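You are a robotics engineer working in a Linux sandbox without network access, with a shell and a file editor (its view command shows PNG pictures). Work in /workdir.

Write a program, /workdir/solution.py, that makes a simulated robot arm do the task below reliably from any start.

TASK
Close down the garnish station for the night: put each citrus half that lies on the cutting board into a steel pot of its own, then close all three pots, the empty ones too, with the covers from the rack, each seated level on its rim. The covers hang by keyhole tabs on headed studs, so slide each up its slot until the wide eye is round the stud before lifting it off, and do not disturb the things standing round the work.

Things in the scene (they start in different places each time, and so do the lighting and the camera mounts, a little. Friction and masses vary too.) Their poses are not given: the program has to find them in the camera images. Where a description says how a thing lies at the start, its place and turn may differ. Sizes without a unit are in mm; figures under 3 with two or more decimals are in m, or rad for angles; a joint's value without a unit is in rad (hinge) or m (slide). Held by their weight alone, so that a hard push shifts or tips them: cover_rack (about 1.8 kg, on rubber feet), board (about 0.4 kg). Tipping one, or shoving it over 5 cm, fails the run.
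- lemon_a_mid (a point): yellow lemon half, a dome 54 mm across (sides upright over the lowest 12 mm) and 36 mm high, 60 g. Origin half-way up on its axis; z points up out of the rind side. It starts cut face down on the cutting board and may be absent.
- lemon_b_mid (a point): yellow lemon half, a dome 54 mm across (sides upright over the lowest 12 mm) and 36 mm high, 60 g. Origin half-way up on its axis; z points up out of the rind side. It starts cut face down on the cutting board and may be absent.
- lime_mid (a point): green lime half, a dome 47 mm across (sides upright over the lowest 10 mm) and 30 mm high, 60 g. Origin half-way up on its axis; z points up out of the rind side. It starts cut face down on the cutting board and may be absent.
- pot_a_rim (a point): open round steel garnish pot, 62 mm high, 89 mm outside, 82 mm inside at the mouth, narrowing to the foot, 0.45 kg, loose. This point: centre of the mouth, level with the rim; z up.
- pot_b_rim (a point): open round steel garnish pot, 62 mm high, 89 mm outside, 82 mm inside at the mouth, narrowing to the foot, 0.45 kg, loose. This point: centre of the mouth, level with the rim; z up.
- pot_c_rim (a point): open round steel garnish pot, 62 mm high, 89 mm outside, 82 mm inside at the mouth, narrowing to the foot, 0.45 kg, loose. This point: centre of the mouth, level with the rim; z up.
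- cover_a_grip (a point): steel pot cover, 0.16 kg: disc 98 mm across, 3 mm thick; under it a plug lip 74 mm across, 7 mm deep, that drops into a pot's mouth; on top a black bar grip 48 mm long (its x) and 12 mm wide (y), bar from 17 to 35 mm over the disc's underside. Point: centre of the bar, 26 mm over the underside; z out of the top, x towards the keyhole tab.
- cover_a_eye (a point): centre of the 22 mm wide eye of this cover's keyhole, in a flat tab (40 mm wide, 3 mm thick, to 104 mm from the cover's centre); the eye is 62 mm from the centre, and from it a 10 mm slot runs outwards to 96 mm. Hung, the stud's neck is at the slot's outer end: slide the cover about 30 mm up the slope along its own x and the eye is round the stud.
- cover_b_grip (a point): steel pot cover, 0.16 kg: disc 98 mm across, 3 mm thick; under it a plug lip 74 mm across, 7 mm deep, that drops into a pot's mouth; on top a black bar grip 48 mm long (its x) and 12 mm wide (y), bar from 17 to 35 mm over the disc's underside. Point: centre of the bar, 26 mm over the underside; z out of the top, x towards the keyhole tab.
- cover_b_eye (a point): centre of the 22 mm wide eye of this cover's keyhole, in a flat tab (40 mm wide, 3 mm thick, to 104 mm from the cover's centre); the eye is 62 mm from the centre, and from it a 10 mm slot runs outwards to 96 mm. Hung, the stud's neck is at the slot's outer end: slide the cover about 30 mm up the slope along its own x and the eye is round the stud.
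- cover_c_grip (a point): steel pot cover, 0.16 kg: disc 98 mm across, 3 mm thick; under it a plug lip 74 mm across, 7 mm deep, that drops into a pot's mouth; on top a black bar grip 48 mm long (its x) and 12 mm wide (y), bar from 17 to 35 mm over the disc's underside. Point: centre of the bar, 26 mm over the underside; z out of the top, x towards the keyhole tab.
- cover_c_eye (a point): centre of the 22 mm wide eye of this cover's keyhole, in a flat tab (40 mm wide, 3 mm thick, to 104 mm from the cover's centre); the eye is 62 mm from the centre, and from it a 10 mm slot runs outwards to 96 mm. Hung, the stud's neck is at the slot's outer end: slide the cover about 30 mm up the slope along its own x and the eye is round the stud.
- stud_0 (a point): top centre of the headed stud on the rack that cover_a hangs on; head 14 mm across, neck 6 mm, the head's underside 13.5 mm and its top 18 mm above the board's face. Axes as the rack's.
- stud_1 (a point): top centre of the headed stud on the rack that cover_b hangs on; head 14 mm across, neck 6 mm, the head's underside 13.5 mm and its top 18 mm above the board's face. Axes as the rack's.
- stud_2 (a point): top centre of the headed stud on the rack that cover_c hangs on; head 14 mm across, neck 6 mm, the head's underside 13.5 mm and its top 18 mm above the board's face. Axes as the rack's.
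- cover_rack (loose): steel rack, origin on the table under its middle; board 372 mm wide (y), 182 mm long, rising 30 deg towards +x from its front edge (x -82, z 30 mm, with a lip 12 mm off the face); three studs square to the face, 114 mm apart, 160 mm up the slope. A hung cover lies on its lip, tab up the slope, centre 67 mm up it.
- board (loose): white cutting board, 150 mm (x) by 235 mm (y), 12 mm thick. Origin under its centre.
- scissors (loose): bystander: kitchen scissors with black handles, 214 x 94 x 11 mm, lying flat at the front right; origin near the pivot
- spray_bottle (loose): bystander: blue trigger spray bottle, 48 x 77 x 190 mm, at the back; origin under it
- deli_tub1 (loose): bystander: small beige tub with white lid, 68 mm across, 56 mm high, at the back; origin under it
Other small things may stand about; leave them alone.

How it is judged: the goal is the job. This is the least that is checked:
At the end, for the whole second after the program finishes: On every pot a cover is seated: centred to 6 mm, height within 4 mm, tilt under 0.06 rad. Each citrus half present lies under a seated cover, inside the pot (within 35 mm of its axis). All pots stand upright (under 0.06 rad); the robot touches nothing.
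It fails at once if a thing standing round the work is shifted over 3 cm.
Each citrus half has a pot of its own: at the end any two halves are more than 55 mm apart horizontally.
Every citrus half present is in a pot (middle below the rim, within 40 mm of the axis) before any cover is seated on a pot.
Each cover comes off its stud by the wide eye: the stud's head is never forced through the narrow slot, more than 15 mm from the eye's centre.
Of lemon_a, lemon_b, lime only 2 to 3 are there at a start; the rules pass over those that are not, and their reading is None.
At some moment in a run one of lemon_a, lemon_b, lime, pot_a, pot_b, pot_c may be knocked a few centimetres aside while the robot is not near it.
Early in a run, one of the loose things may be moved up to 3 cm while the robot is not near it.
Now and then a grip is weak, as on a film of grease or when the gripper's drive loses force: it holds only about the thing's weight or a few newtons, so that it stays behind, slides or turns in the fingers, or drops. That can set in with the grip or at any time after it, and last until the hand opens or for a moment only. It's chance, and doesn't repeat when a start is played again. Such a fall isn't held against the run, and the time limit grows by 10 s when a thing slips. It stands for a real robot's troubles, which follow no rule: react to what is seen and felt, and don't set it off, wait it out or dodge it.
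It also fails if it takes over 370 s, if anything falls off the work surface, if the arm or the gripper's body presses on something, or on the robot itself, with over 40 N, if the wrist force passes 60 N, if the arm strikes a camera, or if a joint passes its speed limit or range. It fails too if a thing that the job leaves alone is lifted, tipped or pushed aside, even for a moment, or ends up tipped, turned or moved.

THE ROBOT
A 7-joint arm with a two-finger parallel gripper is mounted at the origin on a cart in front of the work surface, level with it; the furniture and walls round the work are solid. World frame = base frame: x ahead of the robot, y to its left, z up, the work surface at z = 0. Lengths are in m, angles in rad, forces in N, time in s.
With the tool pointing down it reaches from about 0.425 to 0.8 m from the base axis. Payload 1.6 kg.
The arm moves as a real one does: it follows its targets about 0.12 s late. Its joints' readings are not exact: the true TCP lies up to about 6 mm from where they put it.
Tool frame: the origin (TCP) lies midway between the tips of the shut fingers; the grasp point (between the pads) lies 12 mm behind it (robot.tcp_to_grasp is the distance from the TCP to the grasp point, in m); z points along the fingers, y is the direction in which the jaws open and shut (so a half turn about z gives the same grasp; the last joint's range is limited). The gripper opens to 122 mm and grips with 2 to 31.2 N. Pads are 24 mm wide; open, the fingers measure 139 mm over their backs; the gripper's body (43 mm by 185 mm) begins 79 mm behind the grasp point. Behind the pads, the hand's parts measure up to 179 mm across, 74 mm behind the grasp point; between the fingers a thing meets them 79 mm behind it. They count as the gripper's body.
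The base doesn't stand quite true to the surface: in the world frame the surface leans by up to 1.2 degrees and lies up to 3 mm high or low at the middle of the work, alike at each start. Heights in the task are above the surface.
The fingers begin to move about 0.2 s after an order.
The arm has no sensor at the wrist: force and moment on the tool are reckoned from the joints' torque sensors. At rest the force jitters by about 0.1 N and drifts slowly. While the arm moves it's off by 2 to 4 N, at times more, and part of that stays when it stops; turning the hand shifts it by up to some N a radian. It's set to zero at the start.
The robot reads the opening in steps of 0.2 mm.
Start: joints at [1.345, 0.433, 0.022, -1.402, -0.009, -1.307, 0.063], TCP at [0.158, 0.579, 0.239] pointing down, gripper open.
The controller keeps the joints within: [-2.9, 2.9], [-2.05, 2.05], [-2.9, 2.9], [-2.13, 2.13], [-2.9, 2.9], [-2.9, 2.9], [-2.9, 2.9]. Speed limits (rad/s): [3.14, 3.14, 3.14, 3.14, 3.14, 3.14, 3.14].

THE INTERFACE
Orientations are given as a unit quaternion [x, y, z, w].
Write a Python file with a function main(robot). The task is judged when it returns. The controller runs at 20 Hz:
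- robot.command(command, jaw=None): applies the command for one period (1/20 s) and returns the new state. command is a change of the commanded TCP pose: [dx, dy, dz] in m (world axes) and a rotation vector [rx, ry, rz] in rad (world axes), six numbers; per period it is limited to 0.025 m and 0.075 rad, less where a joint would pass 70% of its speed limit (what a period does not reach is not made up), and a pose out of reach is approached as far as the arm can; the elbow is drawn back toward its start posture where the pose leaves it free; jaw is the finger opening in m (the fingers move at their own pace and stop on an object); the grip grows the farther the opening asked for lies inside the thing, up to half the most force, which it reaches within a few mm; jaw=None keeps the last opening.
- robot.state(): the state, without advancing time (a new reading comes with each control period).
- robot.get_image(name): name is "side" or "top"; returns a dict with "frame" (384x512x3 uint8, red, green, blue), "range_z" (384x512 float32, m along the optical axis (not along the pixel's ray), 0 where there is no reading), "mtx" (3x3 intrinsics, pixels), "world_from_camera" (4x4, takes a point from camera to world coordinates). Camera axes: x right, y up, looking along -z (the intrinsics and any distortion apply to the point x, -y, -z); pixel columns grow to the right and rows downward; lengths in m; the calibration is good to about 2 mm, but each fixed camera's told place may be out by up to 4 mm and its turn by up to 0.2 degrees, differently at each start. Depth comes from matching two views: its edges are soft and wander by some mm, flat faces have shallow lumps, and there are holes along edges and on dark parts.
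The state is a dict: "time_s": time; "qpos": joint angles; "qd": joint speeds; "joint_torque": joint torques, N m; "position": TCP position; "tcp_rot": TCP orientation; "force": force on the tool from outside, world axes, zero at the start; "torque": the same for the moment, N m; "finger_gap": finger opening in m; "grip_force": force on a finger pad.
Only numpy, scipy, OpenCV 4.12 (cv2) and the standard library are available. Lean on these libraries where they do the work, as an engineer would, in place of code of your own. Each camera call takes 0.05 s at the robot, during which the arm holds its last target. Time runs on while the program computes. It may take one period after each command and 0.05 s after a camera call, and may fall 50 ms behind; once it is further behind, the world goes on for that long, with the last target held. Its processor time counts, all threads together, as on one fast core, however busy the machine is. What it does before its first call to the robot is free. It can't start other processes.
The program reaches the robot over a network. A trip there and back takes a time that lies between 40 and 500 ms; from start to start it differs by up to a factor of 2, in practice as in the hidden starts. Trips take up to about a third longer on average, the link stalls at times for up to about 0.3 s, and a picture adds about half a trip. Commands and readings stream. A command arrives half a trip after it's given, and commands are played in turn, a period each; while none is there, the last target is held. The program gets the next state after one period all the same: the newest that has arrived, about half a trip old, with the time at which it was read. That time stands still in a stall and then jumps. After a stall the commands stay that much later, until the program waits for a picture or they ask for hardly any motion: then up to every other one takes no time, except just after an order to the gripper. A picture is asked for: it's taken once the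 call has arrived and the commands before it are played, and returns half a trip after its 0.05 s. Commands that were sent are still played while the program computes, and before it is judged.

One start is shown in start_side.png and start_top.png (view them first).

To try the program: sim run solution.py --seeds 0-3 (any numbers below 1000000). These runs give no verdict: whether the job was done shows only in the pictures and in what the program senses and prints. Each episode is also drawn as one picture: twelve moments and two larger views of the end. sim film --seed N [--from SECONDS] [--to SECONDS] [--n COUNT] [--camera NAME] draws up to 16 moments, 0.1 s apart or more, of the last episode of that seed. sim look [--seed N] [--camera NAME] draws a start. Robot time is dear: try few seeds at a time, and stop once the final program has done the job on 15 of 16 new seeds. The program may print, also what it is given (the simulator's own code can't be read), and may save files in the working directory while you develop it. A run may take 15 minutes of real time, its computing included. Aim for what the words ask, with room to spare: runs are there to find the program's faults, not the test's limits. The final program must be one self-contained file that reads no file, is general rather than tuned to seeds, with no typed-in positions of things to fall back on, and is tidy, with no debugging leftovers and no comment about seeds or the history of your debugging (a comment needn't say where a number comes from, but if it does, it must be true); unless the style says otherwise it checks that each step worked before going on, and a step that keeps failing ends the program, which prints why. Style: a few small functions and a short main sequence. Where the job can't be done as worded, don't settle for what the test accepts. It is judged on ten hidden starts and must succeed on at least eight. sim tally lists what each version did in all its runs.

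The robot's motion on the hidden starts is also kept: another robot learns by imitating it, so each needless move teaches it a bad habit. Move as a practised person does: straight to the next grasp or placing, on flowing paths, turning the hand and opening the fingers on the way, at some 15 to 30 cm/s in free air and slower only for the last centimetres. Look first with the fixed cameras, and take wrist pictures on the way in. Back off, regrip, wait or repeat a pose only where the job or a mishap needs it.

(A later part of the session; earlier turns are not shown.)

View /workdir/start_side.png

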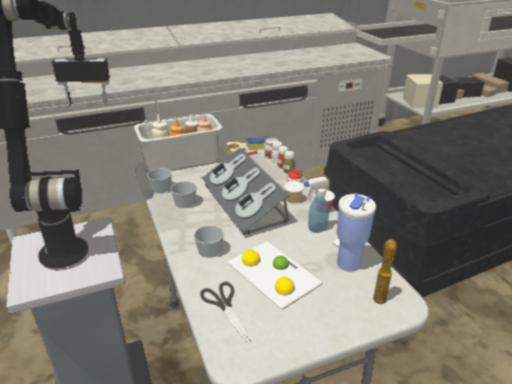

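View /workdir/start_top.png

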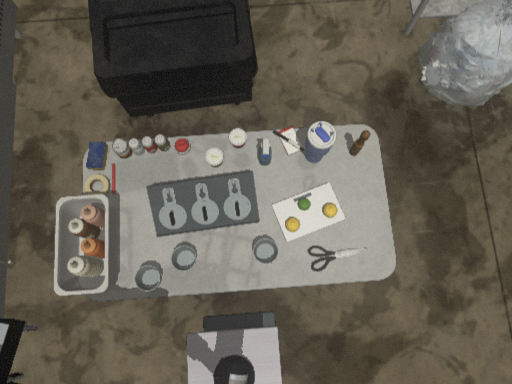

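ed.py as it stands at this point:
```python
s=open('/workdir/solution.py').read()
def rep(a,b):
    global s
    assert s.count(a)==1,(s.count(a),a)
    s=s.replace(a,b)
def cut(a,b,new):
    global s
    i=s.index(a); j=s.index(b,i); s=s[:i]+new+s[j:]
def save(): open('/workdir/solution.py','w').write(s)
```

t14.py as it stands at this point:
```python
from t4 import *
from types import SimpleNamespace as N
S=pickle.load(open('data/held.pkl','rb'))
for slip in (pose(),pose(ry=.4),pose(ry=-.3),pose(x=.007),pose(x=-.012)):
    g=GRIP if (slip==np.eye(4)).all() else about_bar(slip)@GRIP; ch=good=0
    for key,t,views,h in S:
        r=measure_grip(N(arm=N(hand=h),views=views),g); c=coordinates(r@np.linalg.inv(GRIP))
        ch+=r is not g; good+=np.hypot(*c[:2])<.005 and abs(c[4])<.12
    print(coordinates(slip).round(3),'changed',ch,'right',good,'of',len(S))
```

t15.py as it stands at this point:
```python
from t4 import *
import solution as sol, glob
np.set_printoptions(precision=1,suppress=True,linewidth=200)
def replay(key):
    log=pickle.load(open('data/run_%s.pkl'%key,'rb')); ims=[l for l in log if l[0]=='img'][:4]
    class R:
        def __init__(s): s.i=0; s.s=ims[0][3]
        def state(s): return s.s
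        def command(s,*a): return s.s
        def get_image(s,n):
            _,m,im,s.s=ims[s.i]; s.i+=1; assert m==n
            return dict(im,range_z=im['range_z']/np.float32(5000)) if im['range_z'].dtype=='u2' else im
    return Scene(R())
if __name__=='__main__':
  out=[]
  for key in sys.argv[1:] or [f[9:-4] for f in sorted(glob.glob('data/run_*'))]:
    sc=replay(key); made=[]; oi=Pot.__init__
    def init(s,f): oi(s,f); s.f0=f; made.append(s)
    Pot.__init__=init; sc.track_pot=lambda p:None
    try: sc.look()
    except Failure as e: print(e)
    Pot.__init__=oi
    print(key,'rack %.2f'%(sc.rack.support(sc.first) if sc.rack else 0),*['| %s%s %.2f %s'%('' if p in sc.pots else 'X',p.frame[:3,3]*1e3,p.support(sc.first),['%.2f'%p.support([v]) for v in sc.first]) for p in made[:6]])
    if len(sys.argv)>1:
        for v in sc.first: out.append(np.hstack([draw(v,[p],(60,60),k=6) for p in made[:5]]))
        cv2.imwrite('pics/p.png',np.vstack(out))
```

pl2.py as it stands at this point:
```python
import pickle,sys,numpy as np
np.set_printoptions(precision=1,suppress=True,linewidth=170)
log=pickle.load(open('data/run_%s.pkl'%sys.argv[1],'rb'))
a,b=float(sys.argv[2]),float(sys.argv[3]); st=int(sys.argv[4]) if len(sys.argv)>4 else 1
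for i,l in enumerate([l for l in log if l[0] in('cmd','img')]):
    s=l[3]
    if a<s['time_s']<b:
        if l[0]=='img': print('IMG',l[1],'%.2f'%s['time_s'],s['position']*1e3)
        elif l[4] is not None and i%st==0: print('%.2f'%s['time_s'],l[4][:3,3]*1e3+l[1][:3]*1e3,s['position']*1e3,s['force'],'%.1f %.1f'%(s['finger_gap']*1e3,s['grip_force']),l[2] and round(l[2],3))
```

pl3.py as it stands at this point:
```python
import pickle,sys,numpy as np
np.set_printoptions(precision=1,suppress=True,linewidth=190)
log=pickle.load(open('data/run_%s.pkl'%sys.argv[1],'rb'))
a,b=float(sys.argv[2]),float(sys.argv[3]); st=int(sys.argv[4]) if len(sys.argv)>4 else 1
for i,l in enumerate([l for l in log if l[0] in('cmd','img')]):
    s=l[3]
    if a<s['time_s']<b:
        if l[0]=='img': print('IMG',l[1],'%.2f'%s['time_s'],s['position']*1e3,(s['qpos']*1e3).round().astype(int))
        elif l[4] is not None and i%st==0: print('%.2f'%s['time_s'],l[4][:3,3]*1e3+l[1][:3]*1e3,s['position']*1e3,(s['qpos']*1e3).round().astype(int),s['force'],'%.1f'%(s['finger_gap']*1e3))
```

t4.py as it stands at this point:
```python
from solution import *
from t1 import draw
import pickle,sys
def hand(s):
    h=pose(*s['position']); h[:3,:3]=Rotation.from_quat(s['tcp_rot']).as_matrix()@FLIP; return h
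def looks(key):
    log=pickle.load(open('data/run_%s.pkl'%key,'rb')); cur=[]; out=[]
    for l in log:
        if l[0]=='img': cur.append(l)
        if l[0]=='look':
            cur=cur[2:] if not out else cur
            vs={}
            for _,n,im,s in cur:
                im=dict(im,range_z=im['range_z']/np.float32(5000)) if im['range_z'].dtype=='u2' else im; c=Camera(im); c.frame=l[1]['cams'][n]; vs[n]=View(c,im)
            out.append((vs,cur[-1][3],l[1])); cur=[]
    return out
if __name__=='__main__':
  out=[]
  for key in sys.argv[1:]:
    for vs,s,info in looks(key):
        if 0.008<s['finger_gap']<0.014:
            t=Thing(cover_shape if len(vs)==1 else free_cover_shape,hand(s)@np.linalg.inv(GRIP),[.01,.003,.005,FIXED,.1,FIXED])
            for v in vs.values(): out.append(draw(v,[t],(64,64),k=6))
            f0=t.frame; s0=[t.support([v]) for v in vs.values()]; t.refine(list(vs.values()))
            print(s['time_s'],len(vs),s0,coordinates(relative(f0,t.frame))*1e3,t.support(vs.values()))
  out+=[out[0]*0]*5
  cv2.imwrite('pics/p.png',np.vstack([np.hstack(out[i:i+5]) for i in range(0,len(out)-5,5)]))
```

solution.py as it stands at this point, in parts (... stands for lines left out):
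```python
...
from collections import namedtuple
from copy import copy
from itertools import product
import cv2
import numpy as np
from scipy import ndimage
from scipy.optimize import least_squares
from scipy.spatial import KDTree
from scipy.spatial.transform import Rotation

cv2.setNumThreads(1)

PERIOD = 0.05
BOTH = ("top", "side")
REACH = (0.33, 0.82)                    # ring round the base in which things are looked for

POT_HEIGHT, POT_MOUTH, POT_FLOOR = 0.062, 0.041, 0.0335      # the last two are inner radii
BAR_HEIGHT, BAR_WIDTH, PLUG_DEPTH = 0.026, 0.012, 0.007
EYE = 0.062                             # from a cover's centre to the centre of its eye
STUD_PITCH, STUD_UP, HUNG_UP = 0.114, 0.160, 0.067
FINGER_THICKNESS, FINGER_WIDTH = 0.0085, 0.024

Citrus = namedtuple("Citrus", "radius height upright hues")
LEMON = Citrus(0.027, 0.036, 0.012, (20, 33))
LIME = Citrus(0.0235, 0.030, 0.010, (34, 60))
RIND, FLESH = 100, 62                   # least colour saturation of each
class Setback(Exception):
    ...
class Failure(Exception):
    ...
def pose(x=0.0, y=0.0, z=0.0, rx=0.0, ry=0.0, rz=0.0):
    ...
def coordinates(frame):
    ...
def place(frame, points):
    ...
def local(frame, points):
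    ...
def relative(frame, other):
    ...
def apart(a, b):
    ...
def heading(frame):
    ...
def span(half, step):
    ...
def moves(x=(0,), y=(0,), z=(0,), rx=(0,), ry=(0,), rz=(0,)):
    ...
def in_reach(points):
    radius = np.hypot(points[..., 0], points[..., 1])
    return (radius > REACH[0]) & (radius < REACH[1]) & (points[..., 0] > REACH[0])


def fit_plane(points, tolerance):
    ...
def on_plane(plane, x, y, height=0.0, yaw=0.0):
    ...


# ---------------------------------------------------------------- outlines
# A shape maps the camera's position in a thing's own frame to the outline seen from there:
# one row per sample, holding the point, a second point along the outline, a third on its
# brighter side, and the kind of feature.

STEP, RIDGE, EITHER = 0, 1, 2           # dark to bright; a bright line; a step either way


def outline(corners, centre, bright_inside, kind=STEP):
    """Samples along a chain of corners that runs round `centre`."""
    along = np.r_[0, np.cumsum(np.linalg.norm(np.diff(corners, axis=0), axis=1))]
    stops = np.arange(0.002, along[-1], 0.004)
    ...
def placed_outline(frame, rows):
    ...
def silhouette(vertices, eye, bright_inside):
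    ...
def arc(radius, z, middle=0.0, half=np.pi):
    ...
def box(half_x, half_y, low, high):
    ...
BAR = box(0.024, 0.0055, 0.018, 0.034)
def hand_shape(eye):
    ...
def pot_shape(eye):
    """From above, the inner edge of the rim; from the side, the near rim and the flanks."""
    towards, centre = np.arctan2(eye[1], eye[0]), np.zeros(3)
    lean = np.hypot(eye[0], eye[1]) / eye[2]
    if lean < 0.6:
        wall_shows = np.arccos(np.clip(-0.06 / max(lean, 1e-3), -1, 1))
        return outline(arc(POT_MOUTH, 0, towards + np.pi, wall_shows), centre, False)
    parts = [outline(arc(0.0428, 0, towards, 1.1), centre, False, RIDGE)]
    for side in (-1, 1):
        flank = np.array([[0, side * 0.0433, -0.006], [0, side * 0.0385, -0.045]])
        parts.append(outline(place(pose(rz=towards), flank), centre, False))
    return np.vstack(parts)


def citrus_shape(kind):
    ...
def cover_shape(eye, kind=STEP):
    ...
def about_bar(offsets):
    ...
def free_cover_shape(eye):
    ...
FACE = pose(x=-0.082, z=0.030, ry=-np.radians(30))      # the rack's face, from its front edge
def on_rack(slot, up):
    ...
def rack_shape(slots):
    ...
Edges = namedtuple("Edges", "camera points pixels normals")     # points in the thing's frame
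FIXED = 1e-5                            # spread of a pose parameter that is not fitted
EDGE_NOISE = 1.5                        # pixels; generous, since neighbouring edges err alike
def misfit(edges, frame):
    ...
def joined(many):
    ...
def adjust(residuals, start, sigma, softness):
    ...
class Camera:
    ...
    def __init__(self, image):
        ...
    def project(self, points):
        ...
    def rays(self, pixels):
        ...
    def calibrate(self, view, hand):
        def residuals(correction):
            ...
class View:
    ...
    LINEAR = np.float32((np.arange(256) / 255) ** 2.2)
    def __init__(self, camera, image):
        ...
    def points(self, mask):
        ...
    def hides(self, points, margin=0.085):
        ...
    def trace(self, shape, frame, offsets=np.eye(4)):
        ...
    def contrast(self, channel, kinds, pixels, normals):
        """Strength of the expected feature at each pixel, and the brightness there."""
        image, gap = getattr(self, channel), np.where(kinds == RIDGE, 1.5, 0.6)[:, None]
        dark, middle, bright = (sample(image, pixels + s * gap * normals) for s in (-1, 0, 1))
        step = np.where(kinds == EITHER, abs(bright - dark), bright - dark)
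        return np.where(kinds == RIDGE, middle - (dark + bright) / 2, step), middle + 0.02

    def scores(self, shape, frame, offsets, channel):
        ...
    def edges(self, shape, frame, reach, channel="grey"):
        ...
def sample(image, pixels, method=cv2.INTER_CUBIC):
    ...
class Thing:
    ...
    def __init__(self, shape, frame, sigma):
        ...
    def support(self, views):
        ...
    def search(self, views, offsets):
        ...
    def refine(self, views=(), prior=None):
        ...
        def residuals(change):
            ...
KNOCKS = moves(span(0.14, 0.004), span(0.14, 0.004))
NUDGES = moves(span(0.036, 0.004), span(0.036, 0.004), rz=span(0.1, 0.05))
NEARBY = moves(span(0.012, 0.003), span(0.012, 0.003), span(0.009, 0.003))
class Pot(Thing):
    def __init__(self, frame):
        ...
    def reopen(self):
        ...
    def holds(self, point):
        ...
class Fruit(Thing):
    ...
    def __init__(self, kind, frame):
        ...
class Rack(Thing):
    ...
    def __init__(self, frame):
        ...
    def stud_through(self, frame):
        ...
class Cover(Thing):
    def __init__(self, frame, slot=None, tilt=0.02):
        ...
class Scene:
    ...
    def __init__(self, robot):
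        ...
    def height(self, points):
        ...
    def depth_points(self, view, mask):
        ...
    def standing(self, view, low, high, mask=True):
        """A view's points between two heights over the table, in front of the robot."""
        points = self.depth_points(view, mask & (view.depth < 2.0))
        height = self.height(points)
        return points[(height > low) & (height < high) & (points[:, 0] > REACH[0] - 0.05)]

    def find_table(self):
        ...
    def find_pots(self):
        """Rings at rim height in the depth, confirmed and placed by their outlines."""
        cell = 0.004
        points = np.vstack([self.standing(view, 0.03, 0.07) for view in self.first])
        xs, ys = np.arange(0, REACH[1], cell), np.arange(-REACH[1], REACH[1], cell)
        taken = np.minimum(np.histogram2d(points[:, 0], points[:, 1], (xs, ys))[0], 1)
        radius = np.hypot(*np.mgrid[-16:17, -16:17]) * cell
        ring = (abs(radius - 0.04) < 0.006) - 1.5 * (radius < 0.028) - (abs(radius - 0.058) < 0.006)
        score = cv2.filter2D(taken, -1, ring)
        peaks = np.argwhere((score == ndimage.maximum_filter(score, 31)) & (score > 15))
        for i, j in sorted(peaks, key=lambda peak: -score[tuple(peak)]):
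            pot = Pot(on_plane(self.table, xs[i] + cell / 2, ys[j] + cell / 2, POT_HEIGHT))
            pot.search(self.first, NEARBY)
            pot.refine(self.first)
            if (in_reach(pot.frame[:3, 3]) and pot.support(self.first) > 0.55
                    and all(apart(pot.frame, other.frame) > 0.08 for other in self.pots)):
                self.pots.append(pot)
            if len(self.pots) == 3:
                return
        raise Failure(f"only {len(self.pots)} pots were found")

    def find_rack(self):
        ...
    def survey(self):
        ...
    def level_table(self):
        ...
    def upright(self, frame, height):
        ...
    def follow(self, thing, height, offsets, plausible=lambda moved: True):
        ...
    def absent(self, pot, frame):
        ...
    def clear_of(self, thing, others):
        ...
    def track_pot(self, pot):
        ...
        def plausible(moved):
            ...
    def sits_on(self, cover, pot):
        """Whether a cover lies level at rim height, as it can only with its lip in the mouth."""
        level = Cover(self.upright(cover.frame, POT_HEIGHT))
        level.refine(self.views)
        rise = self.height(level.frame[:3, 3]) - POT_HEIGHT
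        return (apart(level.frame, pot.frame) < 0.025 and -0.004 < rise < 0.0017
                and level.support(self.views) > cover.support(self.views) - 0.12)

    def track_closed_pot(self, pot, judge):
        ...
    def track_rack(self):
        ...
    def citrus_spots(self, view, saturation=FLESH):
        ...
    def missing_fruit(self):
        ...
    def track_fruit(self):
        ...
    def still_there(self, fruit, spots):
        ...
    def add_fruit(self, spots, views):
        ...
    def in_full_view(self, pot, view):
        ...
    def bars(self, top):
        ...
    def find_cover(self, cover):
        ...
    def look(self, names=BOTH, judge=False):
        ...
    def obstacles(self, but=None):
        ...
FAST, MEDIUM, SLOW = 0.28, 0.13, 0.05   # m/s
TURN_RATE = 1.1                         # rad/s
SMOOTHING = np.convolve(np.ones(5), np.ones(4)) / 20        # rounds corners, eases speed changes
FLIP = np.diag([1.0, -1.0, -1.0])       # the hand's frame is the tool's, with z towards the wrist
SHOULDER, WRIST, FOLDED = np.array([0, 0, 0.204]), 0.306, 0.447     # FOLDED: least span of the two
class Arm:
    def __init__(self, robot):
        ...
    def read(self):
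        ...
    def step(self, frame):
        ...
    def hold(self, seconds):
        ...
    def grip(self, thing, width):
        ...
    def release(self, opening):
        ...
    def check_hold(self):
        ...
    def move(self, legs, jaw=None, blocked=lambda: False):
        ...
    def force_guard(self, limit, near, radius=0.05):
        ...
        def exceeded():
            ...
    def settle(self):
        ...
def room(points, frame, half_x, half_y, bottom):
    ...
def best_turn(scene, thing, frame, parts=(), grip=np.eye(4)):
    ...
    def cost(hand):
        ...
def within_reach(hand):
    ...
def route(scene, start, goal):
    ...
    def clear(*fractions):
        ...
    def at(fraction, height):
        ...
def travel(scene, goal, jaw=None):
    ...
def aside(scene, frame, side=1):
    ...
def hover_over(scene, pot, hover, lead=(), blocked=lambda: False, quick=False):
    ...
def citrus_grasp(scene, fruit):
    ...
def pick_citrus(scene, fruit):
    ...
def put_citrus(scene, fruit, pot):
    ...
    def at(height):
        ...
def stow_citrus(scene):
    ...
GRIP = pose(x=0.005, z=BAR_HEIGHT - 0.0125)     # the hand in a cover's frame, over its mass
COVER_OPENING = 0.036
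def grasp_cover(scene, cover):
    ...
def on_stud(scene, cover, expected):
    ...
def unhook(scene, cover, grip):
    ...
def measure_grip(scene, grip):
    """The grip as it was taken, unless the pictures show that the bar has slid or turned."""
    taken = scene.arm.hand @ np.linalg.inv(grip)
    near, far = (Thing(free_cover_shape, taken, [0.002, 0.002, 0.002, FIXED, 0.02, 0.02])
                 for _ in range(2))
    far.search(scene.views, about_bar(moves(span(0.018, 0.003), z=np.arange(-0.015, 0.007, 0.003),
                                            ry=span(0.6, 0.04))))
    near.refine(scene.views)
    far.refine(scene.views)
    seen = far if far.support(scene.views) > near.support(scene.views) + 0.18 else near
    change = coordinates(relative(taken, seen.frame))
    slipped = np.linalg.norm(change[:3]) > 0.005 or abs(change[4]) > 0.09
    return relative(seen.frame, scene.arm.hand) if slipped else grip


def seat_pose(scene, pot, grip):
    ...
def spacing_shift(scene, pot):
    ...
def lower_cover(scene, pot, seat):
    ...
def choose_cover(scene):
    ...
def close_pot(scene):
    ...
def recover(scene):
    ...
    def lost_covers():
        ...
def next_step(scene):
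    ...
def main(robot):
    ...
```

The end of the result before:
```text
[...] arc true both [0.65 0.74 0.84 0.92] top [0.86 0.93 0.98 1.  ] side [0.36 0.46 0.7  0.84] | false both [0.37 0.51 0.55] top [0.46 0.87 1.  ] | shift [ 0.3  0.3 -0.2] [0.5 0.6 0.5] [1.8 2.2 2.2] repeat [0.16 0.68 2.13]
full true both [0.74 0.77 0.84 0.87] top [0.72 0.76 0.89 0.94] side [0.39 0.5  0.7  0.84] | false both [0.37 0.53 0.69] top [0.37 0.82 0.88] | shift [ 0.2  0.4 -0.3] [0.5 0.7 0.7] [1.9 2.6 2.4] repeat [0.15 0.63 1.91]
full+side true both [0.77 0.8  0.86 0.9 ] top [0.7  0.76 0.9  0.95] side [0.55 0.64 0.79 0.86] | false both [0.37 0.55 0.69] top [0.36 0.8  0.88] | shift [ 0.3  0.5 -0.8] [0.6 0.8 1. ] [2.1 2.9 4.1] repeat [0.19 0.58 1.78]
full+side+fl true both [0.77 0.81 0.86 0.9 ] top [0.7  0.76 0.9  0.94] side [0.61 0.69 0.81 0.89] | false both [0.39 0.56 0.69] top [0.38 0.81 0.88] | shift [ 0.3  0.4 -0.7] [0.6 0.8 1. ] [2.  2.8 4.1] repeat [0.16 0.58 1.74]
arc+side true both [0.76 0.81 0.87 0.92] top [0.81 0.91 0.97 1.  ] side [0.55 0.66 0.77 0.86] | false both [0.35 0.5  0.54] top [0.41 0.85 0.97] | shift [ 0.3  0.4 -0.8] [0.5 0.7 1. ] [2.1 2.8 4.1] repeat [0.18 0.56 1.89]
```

```bash
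cd /workdir && sed -n '1,/^q=lambda/p' t17.py > t18.py && cat >> t18.py <<'E'
GAP=1.1
ref={}
for key,*_ in D:
    sc=replay(key); sc.track_pot=lambda p:None
    sol.pot_shape=mk(0,3,0); sc.look(); ref[key]=(sc.table.copy(),sc.height(sc.rack.frame[:3,3]),np.mean([sc.height(f.frame[:3,3])-f.kind.height/2-.012 for f in sc.loose]))
for name,shape,GAP in (('old',pot_shape,1),('arc',mk(0,1,0),1.1),('arc+side',mk(0,3,0),1.1),('arc+side.9',mk(0,3,0),.9),('arc+side1.3',mk(0,3,0),1.3)):
    Z=[];S=[];M=[]
    for key,first,second,P,X in D:
        z=[]
        for f in P:
            t=Pot(f); t.shape=shape; t.search(first,NEARBY); t.refine(first); p=t.frame[:3,3]; z.append(p[2]-ref[key][0]@(*p[:2],1)-POT_HEIGHT); M.append(t.support(first))
            if name=='arc+side':
                t=Pot(f); t.shape=shape; far=KDTree([g[:2,3] for g in P]).query((f@KNOCKS)[:,:2,3])[0]>.015
                t.search(first,KNOCKS[far]); t.refine(first)
                if min(apart(t.frame,g) for g in P)>.006 and t.support(first[:1])>.7: print('   false',key,t.frame[:3,3]*1e3,(t.frame-f)[:3,3]*1e3,'%.2f %.2f'%(t.support(first),t.support(first[:1])),first[0].edges(shape,t.frame,1.25)[1])
        Z.append((np.median(z)-ref[key][1],np.median(z)-ref[key][2])); S.append(np.ptp(z))
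    Z=np.array(Z)*1e3; print(name,'vs rack, fruit: mean',Z.mean(0),'std',Z.std(0),'range',Z.min(0),Z.max(0),'spread',q(np.array(S)*1e3,(50,100)),'minsup %.2f'%min(M))
E
python t18.py
```

```text
old vs rack, fruit: mean [1.1 0.3] std [0.9 0.9] range [-0.5 -1.7] [3.6 2.8] spread [1.05 3.  ] minsup 0.46
arc vs rack, fruit: mean [0.9 0.2] std [0.9 0.8] range [-0.6 -1.8] [2.8 2. ] spread [1.23 3.12] minsup 0.65
   false 0.30039 [423.9 291.4  62.3] [-25.3 -19.    0.1] 0.38 0.74 38
   false 0.30510 [429.8 -47.1  59.4] [ 15.6 113.4   0.7] 0.44 0.70 47
   false 0.30836 [320.2 250.3  60.3] [-66.3  13.9  -0.8] 0.46 0.72 39
   false 0.32156 [377.2 261.7  63.1] [ 4.3 45.   0.1] 0.54 0.97 39
   false 0.32471 [ 435.2 -164.    61. ] [39.1 16.  -0.3] 0.49 0.89 46
   false 0.32538 [574.5 129.   56. ] [142.   48.3  -2.7] 0.49 0.85 39
   false 0.32688 [401.4 -70.4  60.4] [-39.3  22.5   0.4] 0.51 0.82 57
   false 0.32688 [372.1 299.5  61.7] [-37.6   7.2  -0. ] 0.53 0.85 39
   false 0.33400 [363.4 311.1  60.7] [23.9 45.  -0.8] 0.48 0.92 38
   false 0.33486 [452.9 274.4  63.5] [27.8 25.1 -0.8] 0.45 0.89 38
arc+side vs rack, fruit: mean [ 0.5 -0.2] std [0.7 0.9] range [-0.6 -2.2] [1.9 2.2] spread [1.54 4.38] minsup 0.76
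arc+side.9 vs rack, fruit: mean [ 0.1 -0.7] std [1.  1.3] range [-1.7 -3.1] [1.9 2.1] spread [1.87 3.73] minsup 0.72
arc+side1.3 vs rack, fruit: mean [ 0.6 -0.1] std [0.7 0.9] range [-0.4 -2. ] [2.1 2.4] spread [1.42 4.27] minsup 0.76
```

```bash
cd /workdir && cat > e33.py <<'E'
from ed import *
rep('''STEP, RIDGE, EITHER = 0, 1, 2           # dark to bright; a bright line; a step either way''',
'''STEP, EITHER = 0, 1                     # dark to bright; a step either way
RIDGE = 2                               # a thin line, brighter than one side or both''')
rep('''"""From above, the inner edge of the rim; from the side, the near rim and the flanks."""''','''"""From above, the rim where the inner wall shows; from the side, the near rim and flanks."""''')
rep("return outline(arc(POT_MOUTH, 0, towards + np.pi, wall_shows), centre, False)","return outline(arc(POT_RIM, 0, towards + np.pi, wall_shows), centre, False, RIDGE)")
rep("arc(0.0428, 0, towards, 1.1)","arc(POT_RIM, 0, towards, 1.1)")
rep('''BAR_HEIGHT, BAR_WIDTH''','''POT_RIM = 0.0428                        # radius of the middle of the rim
BAR_HEIGHT, BAR_WIDTH''')
rep("np.where(kinds == RIDGE, 1.5, 0.6)","np.where(kinds == RIDGE, 1.2, 0.6)")
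rep('''        return np.where(kinds == RIDGE, middle - (dark + bright) / 2, step), middle + 0.02''','''        ridge = np.maximum(middle - dark, 0) + np.maximum(middle - bright, 0)
        return np.where(kinds == RIDGE, ridge, step), middle + 0.02''')
rep("pot.support(self.first) > 0.55","pot.support(self.first) > 0.62")
rep("(points[..., 0] > REACH[0])","(points[..., 0] > FRONT)")
rep("(points[:, 0] > REACH[0] - 0.05)","(points[:, 0] > FRONT)")
rep('''things are looked for
''','''things are looked for
FRONT = 0.28                            # least x at which they are looked for
''')
rep("np.linalg.norm(change[:3]) > 0.005 or","np.linalg.norm(change[:3]) > 0.004 or")
save()
E
python e33.py; python t14.py | head -1; python t15.py | python -c "
import sys,re
for l in sys.stdin:
    p=l.split('|'); print(p[0], [ (x.split(']')[1].split()[0] if 'X' not in x else 'X'+x.split(']')[1].split()[0]) for x in p[1:]])"
for s in 20 111 123 140; do sim run dev.py --seeds $s | grep -v "^ *t[0-9.]* *loose.*\[[01], [01], [01]\]$"; done
```

```text
[0. 0. 0. 0. 0. 0.] changed 0 right 51 of 51
0.29414 rack 0.88  ['0.95', '0.92', '0.92']
0.30039 rack 0.82  ['0.90', '0.74', '0.92']
0.30286 rack 0.86  ['0.94', '0.95', '0.84']
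0.30364 rack 0.88  ['0.86', '0.89', '0.94']
0.30412 rack 0.87  ['0.96', '0.83', '0.95']
0.30510 rack 0.94  ['0.96', '0.98', 'X0.36', '0.87']
0.30561 rack 0.91  ['0.93', '0.84', '0.92']
0.30596 rack 0.90  ['0.96', '0.97', 'X0.19', '0.80']
0.30599 rack 0.89  ['0.94', '0.97', '0.98']
0.30836 rack 0.89  ['0.85', 'X0.29', '0.81', '0.84']
0.30890 rack 0.91  ['0.89', '0.95', 'X0.49', 'X0.31', '0.88']
0.30981 rack 0.87  ['0.98', '0.99', '0.96']
0.31277 rack 0.91  ['0.97', 'X0.30', '0.99', '0.93']
0.31663 rack 0.89  ['0.93', '0.93', '0.94']
0.32156 rack 0.87  ['0.85', '0.88', 'X0.43', '0.85']
0.32471 rack 0.88  ['0.88', '0.95', 'X0.40', 'X0.37', '0.87']
0.32538 rack 0.89  ['0.93', '0.95', 'X0.52', 'X0.30', 'X0.35', '0.91']
0.32588 rack 0.86  ['0.98', '0.98', 'X0.29', '0.92']
0.32688 rack 0.86  ['0.88', '0.89', '0.90']
0.32731 rack 0.89  ['0.89', '0.85', '0.93']
0.32752 rack 0.88  ['0.98', '0.98', '0.93']
0.32808 rack 0.86  ['0.92', '0.95', '0.89']
0.32846 rack 0.89  ['0.96', '0.97', 'X0.47', '0.96']
0.32981 rack 0.86  ['0.94', 'X0.43', '0.98', '0.90']
0.32983 rack 0.87  ['0.95', '0.95', '0.96']
0.33304 rack 0.89  ['0.93', '0.82', '0.94']
0.33400 rack 0.89  ['0.82', '0.83', '0.80']
0.33486 rack 0.88  ['0.85', '0.86', '0.77']
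seed 20: ran (59.35 s, 2.49 s of it while the program computed)
  peaks (forces smoothed over 0.04 s; joint_speed as a share of its limit): {'wrist_N': 6.1, 'joint_speed': 0.47}
  printed:
    t5.7  a[ 373.4 -229.6   60.8] b[439.8 -39.5  59.3] c[340.1 268.6  58.9] R[584.3  76.2  -7.3] loose [ 525.8 -399.9   27.8] [ 548.5 -260.9   23.4] [ 595.7 -328.7   26. ] [0, 0, 0]
    t10.9  c[342.  267.6  61.5] loose [ 525.4 -399.5   28.1] [ 595.3 -328.6   26.6] [0, 0, 0]
      t33.7 stud [ 0.6 -1.6]  lowered True 1.1s df [-1.3  1.1  0.1] dp [1.5 2.7 0.9] yaw 0.1
      t42.1 stud [ 0.7 -5.4]  lowered True 1.2s df [-0.8 -0.  -0.3] dp [0.  0.2 0.6] yaw -1.2
      t51.3 stud [ 0.6 -0.4]  lowered True 1.2s df [-0.  -0.8  1.3] dp [ 0.1 -0.4  0.8] yaw 0.2
       seat a  [ 1.   1.3 -1.4] 0.002 0.54;   seat b  [-0.8  2.3 -0.8] 0.001 0.64;   seat c  [-0.1 -0.2 -0.1] 0.006 0.66;Done: the citrus is in the pots and all three covers are seated.
    key 0.33400
seed 20 drawn, picture: /workdir/pics/film_64_20.png
1 run
seed 111: ran (56.22 s, 2.76 s of it while the program computed)
  peaks (forces smoothed over 0.04 s; joint_speed as a share of its limit): {'wrist_N': 4.14, 'joint_speed': 0.48}
  printed:
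    t6.4  a[ 436.  -121.4   59.1] b[427.7  49.9  58.8] c[503.1 213.8  57.9] R[618.7 -61.3  -5.6] loose [ 528.1 -392.3   22.8] [ 518.6 -489.8   25.9] [0, 0, 0]
    Setback: a citrus half was no longer where it had been.
      t28.9 stud [ 1.2 -1.7]  lowered True 1.4s df [ 2.1 -0.5  0.2] dp [-0.2  0.1  0.5] yaw -1.1
      t38.2 stud [ 1.1 -1. ]  lowered True 1.3s df [-0.1  0.   2. ] dp [-0.3 -0.   0.5] yaw -1.0
      t47.2 stud [ 0.8 -0.7]  lowered True 1.4s df [ 1.2 -0.2 -0.9] dp [ 0.3 -0.6  0.5] yaw -0.0
       seat a  [-0.5  2.6 -0.6] 0.005 0.70;   seat b  [-0.6  1.3 -0.3] 0.005 0.67;   seat c  [-0.3 -0.5  0.6] 0.006 0.67;Done: the citrus is in the pots and all three covers are seated.
    key 0.33304
seed 111 drawn, picture: /workdir/pics/film_65_111.png
1 run
seed 123: ran (66.81 s, 3.68 s of it while the program computed)
  peaks (forces smoothed over 0.04 s; joint_speed as a share of its limit): {'wrist_N': 4.19, 'joint_speed': 0.44}
  printed:
    t6.6  a[ 438.6 -117.1   58.7] b[453.9  43.8  58.2] c[405.6 278.8  59.7] R[624.   16.7  -7. ] loose [ 596.8 -393.7   23.5] [ 591.5 -285.5   23.3] [0, 0, 0]
    t11.6  c[406.2 276.3  60.8] loose [ 596.9 -394.1   24. ] [0, 0, 0]
      t26.4 stud [ 0.4 -2.4]  lowered True 1.4s df [ 0.2 -0.8  0.2] dp [-0.1  0.2  0.8] yaw -0.8
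      t35.8 stud [ 0.2 -1.9]  lowered True 1.2s df [ 0.7 -1.5 -0.6] dp [-0.3  0.1  0.7] yaw 1.4
      t45.6 stud [30.9 -1.2]Setback: a cover did not follow the hand up its slot.
      t48.1 stud [31.2 -0.7]  t50.8 stud [ 0.5 -0.9]t54.2  LOSTc loose [1, 1, 0]
    t57.1  c[440.6 273.1  61.4] loose [1, 1, 0]
      lowered True 1.4s df [ 1.4  1.8 -0.9] dp [ 0.  -0.   0.7] yaw 0.1
       seat a  [-0.8  1.3 -0.7] 0.001 0.82;   seat b  [-2.3 -0.6 -0.6] 0.001 0.73;   seat c  [-0.6 -0.4 -0.8] 0.002 0.78;Done: the citrus is in the pots and all three covers are seated.
    key 0.30890
seed 123 drawn, picture: /workdir/pics/film_66_123.png
1 run
seed 140: ran (68.25 s, 3.6 s of it while the program computed)
  peaks (forces smoothed over 0.04 s; joint_speed as a share of its limit): {'wrist_N': 4.8, 'joint_speed': 0.6}
  printed:
    t6.1  a[ 404.9 -203.2   60.6] b[441.9 -73.   58.8] c[386.4 277.7  57.9] R[607.1  47.4  -7.9] loose [ 514.4 -279.3   26. ] [ 552.2 -355.3   26. ] [0, 0, 0]
    Setback: the thing slipped from the fingers.
    Setback: the thing slipped from the fingers.
    t26.1  c[392.1 232.8  60.2] loose [ 551.8 -356.    26.6] [0, 0, 0]
      t40.2 stud [-0.3 -1.3]  lowered True 1.3s df [-0.1 -0.5 -0.3] dp [0.7 1.8 0.6] yaw -0.0
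      t49.1 stud [-0.2 -3.3]  lowered True 1.3s df [ 1.2  1.  -0.6] dp [0.1 1.2 0.7] yaw 1.3
      t59.1 stud [ 0.4 -2. ]  lowered True 1.4s df [-1.   0.9  0.4] dp [-0.1 -0.1  0.8] yaw 0.4
       seat a  [0.4 1.7 0.5] 0.002 0.73;   seat b  [-0.6 -0.1  0.3] 0.002 0.73;   seat c  [0.3 0.6 1. ] 0.004 0.72;Done: the citrus is in the pots and all three covers are seated.
    key 0.32731
seed 140 drawn, picture: /workdir/pics/film_67_140.png
1 run
```

```bash
cd /workdir && python pl2.py 0.32731 6 24 5 | cut -c1-110; python pl3.py 0.33400 39.6 44 4; cat > t19.py <<'E'
from t4 import *
np.set_printoptions(precision=1,suppress=True,linewidth=200)
out=[]
for key in sys.argv[1:]:
  row=[]
  for vs,s,info in looks(key)[:6]:
    print(key,'%.1f'%s['time_s'],list(vs),s['position']*1e3,[f[:3,3]*1e3 for f in info['loose']])
    v=vs['side']; org=(v.camera.project(np.array([.54,-.37,.04]))[0]-(50,55)).round().astype(int)
    row.append(draw(v,[Fruit(LEMON,f) for f in info['loose']],(100,100),org=org,k=3)) if 'side' in vs else 0
    if len(row)==4: break
  out.append(np.hstack(row))
cv2.imwrite('pics/p.png',np.vstack(out))
E
python t19.py 0.33304 0.32731
```

View /workdir/pics/p.png

```text
6.22 [ 520.3 -278.2   89.9] [ 520.6 -278.2   91.2] [ 1.6  2.3 -2.2] 80.1 0.0 0.08
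6.47 [ 518.  -278.7   79.6] [ 520.5 -278.2   91.1] [ 1.7  1.9 -2.1] 80.1 0.0 0.08
6.72 [ 515.5 -279.2   62.8] [ 521.9 -278.9   89.6] [ 0.9  2.7 -0.8] 80.1 0.0 0.08
6.97 [ 514.7 -279.3   34.6] [ 519.4 -279.3   77.3] [ 1.   3.7 -1.2] 80.1 0.0 0.08
7.22 [ 514.5 -279.3   20.1] [ 517.4 -280.    57.1] [1.  1.7 0.2] 80.1 0.0 0.08
7.47 [ 514.4 -279.3   18. ] [ 514.8 -279.5   29.8] [ 1.4  2.5 -0.3] 80.1 0.0 0.029
7.72 [ 514.4 -279.3   18. ] [ 514.5 -279.2   19.3] [1.  2.8 0.1] 80.1 0.0 0.029
7.97 [ 514.4 -279.3   25.5] [ 513.6 -279.    15.4] [0.8 2.9 0.6] 77.8 0.0 0.029
8.22 [ 514.4 -279.3   59.3] [ 513.2 -278.8   14.7] [ 0.1  2.6 -1. ] 53.0 15.6 0.029
8.47 [ 508.  -260.7   91.3] [ 511.5 -278.3   31. ] [ 0.6  2.9 -1.8] 52.8 4.5 0.029
8.72 [ 500.4 -232.6  101.9] [ 514.1 -278.8   69.4] [2.8 2.6 0.8] 29.1 0.0 0.029
8.97 [ 500.1 -183.1  128.2] [ 505.  -249.5   99.2] [ 2.9  3.3 -0.8] 29.0 0.0 0.029
9.22 [ 499.9 -121.3  161. ] [ 498.7 -229.3  108.1] [ 1.8  0.8 -1.7] 29.0 0.0 0.029
9.47 [499.6 -59.5 193.9] [ 502.  -165.   137.9] [2.6 2.6 0.6] 29.0 0.0 0.029
9.72 [499.4   0.6 225.8] [ 499.4 -107.4  170. ] [2.2 1.5 0.3] 29.0 0.0 0.029
9.97 [499.3  26.9 239.7] [495.3 -45.3 200.1] [2.1 4.2 0.4] 29.0 0.0 0.029
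IMG top 10.71 [498.3  28.3 240.1]
IMG side 11.22 [499.   27.3 240.5]
11.58 [499.4  14.7 234.2] [499.1  27.2 240.5] [ 0.3  2.3 -0.6] 29.0 0.0 0.08
11.84 [500.5 -41.7 206.1] [499.4  27.2 240.4] [ 0.   2.8 -0.6] 29.0 0.0 0.08
12.09 [ 501.8 -104.3  174.9] [503.4   4.5 230.5] [ 2.1  3.4 -0.7] 47.2 0.0 0.08
12.34 [ 503.1 -167.   143.7] [504.5 -57.1 200.6] [ 1.8  4.1 -1.8] 79.3 0.0 0.08
12.59 [ 504.4 -229.5  112.5] [ 506.  -120.1  169.1] [2.7 2.8 0.1] 80.1 0.0 0.08
12.84 [ 505.2 -273.2   90.7] [ 503.7 -182.3  135.2] [0.9 3.7 0.1] 80.1 0.0 0.08
13.09 [ 505.3 -277.6   88.5] [ 502.9 -247.2  105.1] [ 1.7  2.8 -0.9] 80.1 0.0 0.08
IMG side 13.65 [ 506.1 -277.6   88.4]
14.13 [ 505.2 -277.6   85.3] [ 505.5 -277.4   87.9] [ 1.2  3.2 -0.5] 80.1 0.0 0.08
14.38 [ 504.3 -277.5   59.3] [ 505.4 -277.4   87.9] [ 1.2  3.3 -0.6] 80.1 0.0 0.08
14.63 [ 503.8 -277.6   31.1] [ 508.3 -278.    80.7] [1.9 2.4 0.1] 80.1 0.0 0.08
14.88 [ 503.6 -277.6   19.7] [ 504.  -276.9   49.3] [ 3.   2.1 -0.5] 80.1 0.0 0.08
15.13 [ 503.6 -277.6   18.7] [ 503.4 -277.2   25.7] [ 2.7  3.7 -1.6] 80.1 0.0 0.029
15.38 [ 503.6 -277.6   18.7] [ 503.6 -277.4   18.8] [ 2.2  3.4 -0.5] 80.1 0.0 0.029
15.62 [ 503.6 -277.6   31.5] [ 503.6 -277.4   18.2] [ 2.3  3.5 -0.2] 72.0 0.0 0.029
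15.88 [ 503.4 -277.2   67.4] [ 503.6 -277.5   18. ] [2.1 3.7 0.4] 52.5 15.6 0.029
16.13 [ 495.1 -248.8   96.4] [ 499.3 -275.6   35.3] [ 2.   4.1 -0. ] 37.2 0.0 0.029
16.38 [ 495.5 -227.9  107.7] [ 501.5 -275.7   75.3] [2.3 2.8 0.3] 29.0 0.0 0.029
16.63 [ 496.5 -168.7  139.6] [ 500.1 -241.5   98.4] [ 2.2  5.4 -1.1] 29.0 0.0 0.029
16.88 [ 497.6 -107.2  172.9] [ 491.9 -217.8  116. ] [ 2.6  5.3 -2. ] 29.0 0.0 0.029
17.12 [498.6 -45.6 206.1] [ 498.4 -152.1  147.9] [ 1.8  3.5 -1.1] 29.0 0.0 0.029
17.38 [499.5   6.9 234.5] [495.5 -91.8 180.3] [ 2.3  3.5 -1.2] 29.0 0.0 0.029
17.63 [499.7  17.2 240. ] [494.2 -28.6 212.9] [ 2.2  3.  -0.2] 29.0 0.0 0.029
IMG top 18.26 [498.9  18.  240.2]
IMG side 18.77 [499.6  17.4 240.6]
18.95 [499.7  16.8 240.3] [499.7  17.4 240.6] [ 1.5  3.2 -1.5] 29.0 0.0 0.029
19.21 [500.2 -14.3 224.2] [499.8  17.4 239.8] [ 1.6  3.6 -1.4] 29.0 0.0 0.08
19.45 [501.3 -75.9 192.5] [501.5  14.8 238.3] [ 1.3  4.9 -1.4] 29.0 0.0 0.08
19.71 [ 502.4 -138.1  160.4] [504.1 -31.5 215.9] [ 1.5  3.2 -0.9] 67.9 0.0 0.08
19.96 [ 503.4 -200.3  128.2] [505.2 -93.  184.8] [1.  3.4 0.5] 79.9 0.0 0.08
20.21 [ 504.4 -257.8   98.6] [ 503.7 -154.1  150.7] [ 2.7  4.2 -0.5] 80.1 0.0 0.08
20.45 [ 504.7 -275.4   89.4] [ 503.8 -213.7  118.9] [ 2.1  4.6 -0.6] 80.1 0.0 0.08
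IMG side 21.13 [ 506.5 -273.5   88.4]
21.39 [ 504.7 -275.5   89.1] [ 504.9 -275.7   88.4] [1.  3.9 0.6] 80.1 0.0 0.08
21.63 [ 504.1 -275.5   72.8] [ 504.4 -276.2   88.2] [1.6 4.2 0.1] 80.1 0.0 0.08
21.88 [ 503.3 -275.5   41.5] [ 504.3 -277.5   87.4] [ 0.9  4.6 -0.1] 80.1 0.0 0.08
22.13 [ 503.  -275.5   23.1] [ 504.4 -277.9   65.1] [1.4 3.4 0.4] 80.1 0.0 0.08
22.38 [ 502.9 -275.5   19.4] [ 502.8 -275.6   34.6] [ 1.8  3.9 -0.5] 80.1 0.0 0.08
22.64 [ 502.9 -275.5   19.4] [ 503.  -275.5   20.3] [ 1.6  2.9 -0.3] 80.1 0.0 0.029
22.89 [ 502.9 -275.5   23.1] [ 503.2 -275.6   18.5] [1.4 2.7 0.4] 80.1 0.0 0.029
23.14 [ 502.9 -275.5   53.1] [ 503.1 -275.7   18.3] [1.9 3.  0.3] 52.5 15.6 0.029
23.39 [ 499.7 -264.5   87.6] [ 498.2 -273.    21. ] [ 1.3  3.5 -1.9] 52.5 15.6 0.029
23.64 [ 483.2 -207.6  103.5] [ 502.5 -275.3   60. ] [ 1.2  3.7 -0.1] 52.5 15.6 0.029
23.88 [ 463.7 -140.5  104. ] [ 500.5 -257.9   93.3] [ 2.5  2.9 -0.2] 52.5 15.6 0.029
39.72 [526.8  53.5 122.5] [495.4  -7.8 140.2] [  382   207  -427 -2118   455  -391  -558] [1.9 0.3 2.5] 35.9
39.92 [541.   67.1 107.4] [515.3  42.3 129.6] [  516   267  -448 -2101   470  -323  -465] [ 2.4 -0.1  3.4] 35.9
40.12 [551.1  68.8  89.3] [534.4  68.1 119. ] [  564   326  -445 -2068   475  -294  -411] [ 4.1 -0.1  2.9] 35.9
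40.32 [555.6  69.5  81. ] [546.5  72.6  98.9] [  515   372  -389 -2060   511  -256  -437] [ 4.9 -1.5  2.5] 35.9
40.52 [556.5  69.6  79.5] [554.4  72.6  85. ] [  470   399  -343 -2057   535  -227  -464] [ 5.1 -0.9  3. ] 35.9
40.72 [556.5  69.6  79.5] [557.4  72.   80.2] [  454   408  -327 -2056   542  -217  -473] [ 4.5 -0.9  2.6] 35.9
40.91 [556.6  69.6  79.6] [557.8  71.8  79.7] [  451   409  -325 -2056   543  -216  -474] [ 4.6 -0.6  3. ] 35.7
41.12 [561.5  70.4  82.5] [557.9  71.2  79.7] [  450   410  -325 -2056   543  -215  -467] [ 3.1 -1.1  4.3] 11.8
41.32 [572.8  72.1  89.3] [558.3  71.2  79.9] [  450   411  -326 -2052   542  -222  -469] [-1.3 -1.7  6.8] 11.8
41.52 [581.4  73.3  94.6] [568.3  72.9  85.5] [  462   420  -343 -2023   531  -243  -456] [ 1.  -0.8  3.8] 11.8
41.71 [582.8  73.6  95.4] [579.3  74.5  91.7] [  472   430  -360 -1989   519  -269  -442] [ 3.8 -0.8  0.2] 11.8
IMG top 42.08 [583.6  77.9  94.9] [  483   434  -369 -1973   512  -284  -433]
42.18 [582.6  73.5  95.8] [583.7  77.6  95. ] [  483   434  -369 -1973   512  -284  -433] [ 3.8 -1.5 -0. ] 11.8
42.39 [580.1  73.1 100.9] [583.6  77.7  95. ] [  483   434  -369 -1973   512  -284  -432] [ 3.9 -1.3 -0.1] 11.8
42.58 [573.7  72.2 112.7] [582.6  74.5  95.2] [  484   434  -376 -1973   507  -288  -428] [ 4.  -1.2  0.1] 11.8
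42.79 [562.2  67.8 129.9] [579.3  72.2 104.2] [  502   419  -399 -1974   494  -305  -413] [4.2 0.4 0.4] 11.8
42.98 [548.7  56.2 139.1] [570.6  71.3 121.2] [  552   390  -452 -1973   466  -340  -369] [ 4.1 -1.2  1.3] 11.8
43.19 [534.8  42.9 145. ] [555.8  64.4 137.2] [  661   386  -577 -1949   423  -433  -204] [ 3.4 -2.5  1.2] 11.8
43.38 [520.8  29.7 146.6] [543.   54.8 145.2] [  741   413  -687 -1905   398  -551     6] [ 3.2 -2.6  1. ] 11.8
43.59 [506.9  16.5 146.6] [528.9  41.3 149.3] [  770   443  -758 -1861   385  -677   214] [ 4.7 -3.2  1.3] 11.8
43.78 [493.    3.2 146.6] [515.7  30.9 149.6] [  761   465  -785 -1827   382  -782   388] [ 5.8 -3.7 -1. ] 11.8
43.98 [478.6 -10.5 145.2] [502.1  17.5 149.8] [  724   483  -793 -1796   382  -883   557] [ 5.  -4.1  0.5] 11.8
0.33304 6.0 ['top', 'side'] [ 534.  -393.8   90.5] [array([ 528.1, -392.3,   22.8]), array([ 518.6, -489.8,   25.9])]
0.33304 11.3 ['top', 'side'] [429.6  50.7  99.7] [array([ 518.5, -489.8,   26.5])]
0.33304 16.4 ['side'] [ 519.1 -490.1   88.7] [array([ 497.7, -568.7,   21.7])]
0.33304 18.1 ['top', 'side'] [ 498.4 -568.9   83.1] [array([ 498.6, -567.2,   20.7])]
0.32731 5.8 ['top', 'side'] [ 520.8 -277.7   91.2] [array([ 514.4, -279.3,   26. ]), array([ 552.2, -355.3,   26. ])]
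0.32731 11.2 ['top', 'side'] [499.   27.3 240.5] [array([ 552.2, -355.6,   26.2]), array([ 504. , -277.7,   26.5])]
0.32731 13.7 ['side'] [ 506.1 -277.6   88.4] [array([ 552.2, -355.6,   26.2]), array([ 503.6, -277.6,   26.7])]
0.32731 18.8 ['top', 'side'] [499.6  17.4 240.6] [array([ 552.3, -355.9,   26.7]), array([ 503.5, -275.7,   27.4])]
```

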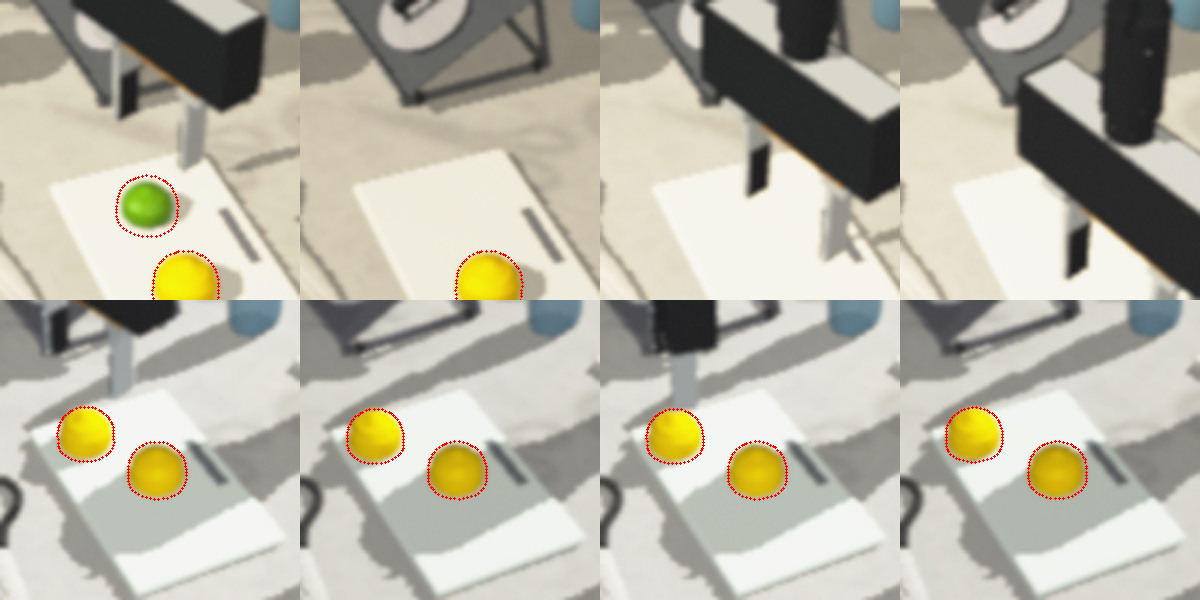

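```bash
cd /workdir && python - <<'E'
from ed import *
rep("-0.004 < rise < 0.0017","-0.004 < rise < 0.0022")
save()
E
for s in 140 117 133 110; do sim run dev.py --seeds $s | grep -v "^ *t[0-9.]* *loose.*\[[01], [01], [01]\]$"; done
```

```text
seed 140: ran (52.86 s, 2.5 s of it while the program computed)
  peaks (forces smoothed over 0.04 s; joint_speed as a share of its limit): {'wrist_N': 4.64, 'joint_speed': 0.6}
  printed:
    t6.3  a[ 404.9 -203.2   60.6] b[441.9 -73.   58.8] c[386.4 277.7  57.9] R[607.1  47.4  -7.9] loose [ 514.4 -279.3   26. ] [ 552.2 -355.3   26. ] [0, 0, 0]
    t24.9  c[390.5 230.8  59.9] loose [1, 1, 0]
      t24.9 stud [ 0.5 -0.6]  lowered True 1.4s df [0.3 0.4 1.2] dp [0.8 2.1 0.8] yaw -0.0
      t33.9 stud [-0.2 -3.6]  lowered True 1.3s df [-1.3  0.2  1.7] dp [0.2 1.5 0.7] yaw 1.3
      t43.9 stud [-0.2 -2.6]  lowered True 1.4s df [-0.7  0.5  0.7] dp [-0.1 -0.   0.7] yaw 0.4
       seat a  [1.1 2.4 0.6] 0.001 0.72;   seat b  [-0.1  1.4  0.7] 0.001 0.75;   seat c  [0.5 1.  1.1] 0.003 0.73;Done: the citrus is in the pots and all three covers are seated.
    key 0.32731
seed 140 drawn, picture: /workdir/pics/film_68_140.png
1 run
seed 117: ran (50.58 s, 2.89 s of it while the program computed)
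  peaks (forces smoothed over 0.04 s; joint_speed as a share of its limit): {'wrist_N': 5.13, 'joint_speed': 0.46}
  printed:
    t5.7  a[484.9  83.2  59.8] b[ 457.8 -128.3   60.8] c[427. 252.  60.] R[655.4  37.1  -6.6] loose [ 560.8 -298.9   26.4] [ 531.3 -378.    26.6] [0, 0, 0]
    t14.4  c[431.3 257.4  60.8] loose [ 531.5 -378.5   26.5] [1, 0, 0]
    t22.4  c[426.3 249.1  61.7] loose [1, 1, 0]
      t24.9 stud [ 1.4 -2.1]  lowered True 1.2s df [-0.6  0.6  0.7] dp [-0.   0.3  0.7] yaw -0.7
      t33.3 stud [ 1.9 -1.1]  lowered True 1.2s df [-2.1 -0.4 -1.6] dp [-0.4  0.2  0.6] yaw 1.2
      t42.1 stud [1.2 0.1]  lowered True 1.2s df [-0.6  0.3  0.3] dp [-0.2  0.1  0.8] yaw -0.0
       seat a  [-1.4  0.  -2.3] 0.006 0.73;   seat b  [-0.6  0.4 -1.8] 0.007 0.69;   seat c  [ 0.  -0.1 -1. ] 0.005 0.75;Done: the citrus is in the pots and all three covers are seated.
    key 0.33486
seed 117 drawn, picture: /workdir/pics/film_69_117.png
1 run
seed 133: ran (48.28 s, 2.85 s of it while the program computed)
  peaks (forces smoothed over 0.04 s; joint_speed as a share of its limit): {'wrist_N': 5.83, 'joint_speed': 0.45}
  printed:
    t5.6  a[ 341.6 -263.6   62.5] b[420.8 -23.1  59.8] c[372.7 218.8  60.3] R[639.7 148.4  -6.8] loose [ 544.9 -255.5   27. ] [ 542.7 -163.9   26.4] [0, 0, 0]
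    t12.6  a[ 374.4 -250.8   59.7] loose [ 544.5 -255.    24.7] [1, 0, 0]
      t22.5 stud [ 1.1 -1.9]  lowered True 1.2s df [-0.4  0.3  0.4] dp [1.5 2.7 0.9] yaw 0.1
      t31.6 stud [ 0.7 -3.3]  lowered True 1.2s df [-0.7 -0.2 -0.5] dp [-0.5  0.   0.3] yaw 0.1
      t40.1 stud [ 1.  -1.2]  lowered True 1.2s df [ 0.2 -0.6  0.1] dp [-0.8  0.5  0.8] yaw 0.1
       seat a  [ 1.4  2.4 -1.1] 0.002 0.73;   seat b  [-0.8  1.   0.5] 0.008 0.86;   seat c  [0.8 0.  1.2] 0.006 0.81;Done: the citrus is in the pots and all three covers are seated.
    key 0.32156
seed 133 drawn, picture: /workdir/pics/film_70_133.png
1 run
seed 110: ran (68.28 s, 5.58 s of it while the program computed)
  peaks (forces smoothed over 0.04 s; joint_speed as a share of its limit): {'wrist_N': 50.57, 'joint_speed': 0.48}
  printed:
    t6.2  a[ 392.3 -238.9   59.8] b[419.6  87.2  56.8] c[381.  286.8  56.4] R[638.5  72.7  -8.8] loose [ 556.1 -251.4   24. ] [ 582.1 -332.7   23.5] [0, 0, 0]
      t25.6 stud [ 1.6 -1. ]  lowered True 1.2s df [-1.6  2.8  0.1] dp [1.2 2.4 0.5] yaw 0.1
      t34.6 stud [ 0.5 -4.6]Setback: the thing slipped from the fingers.
       seat a  [ 1.8  1.8 -0.4] 0.004 0.67;  t42.0 stud [31.   1.4]  t44.6 stud [0.7 0.7]t47.9  LOSTc loose [1, 1, 0]
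      lowered True 1.2s df [-0.4  0.8 -1.4] dp [-0.2 -0.1  0.7] yaw -0.5
    t53.1  LOSTc loose [1, 1, 0]
      t53.1 stud [0.5 0.1]t55.8  c[389.4 333.2  62.5] loose [1, 1, 0]
      regrip [  14.9    0.4   -0.2   -0.3 -557.    -1.2]  lowered False 1.9s df [-12.5  -6.   20.8] dp [1.1 3.3 9.8] yaw -0.3
    Setback: a cover's lip did not go into the pot.
       seat a  [ 1.7  2.2 -1.2] 0.004 0.66;   seat b  [-0.4  0.1 -0.2] 0.001 0.66;t64.7  LOSTc loose [1, 1, 0]
       seat c  [ 1.6 -1.5  0.9] 0.024 0.63;   seat a  [ 1.7  2.3 -1.3] 0.003 0.68;   seat b  [-0.2  0.1 -0. ] 0.002 0.66;   seat c  [ 1.8 -2.   1.4] 0.003 0.65;Done: the citrus is in the pots and all three covers are seated.
    key 0.30596
seed 110 drawn, picture: /workdir/pics/film_71_110.png
1 run
```

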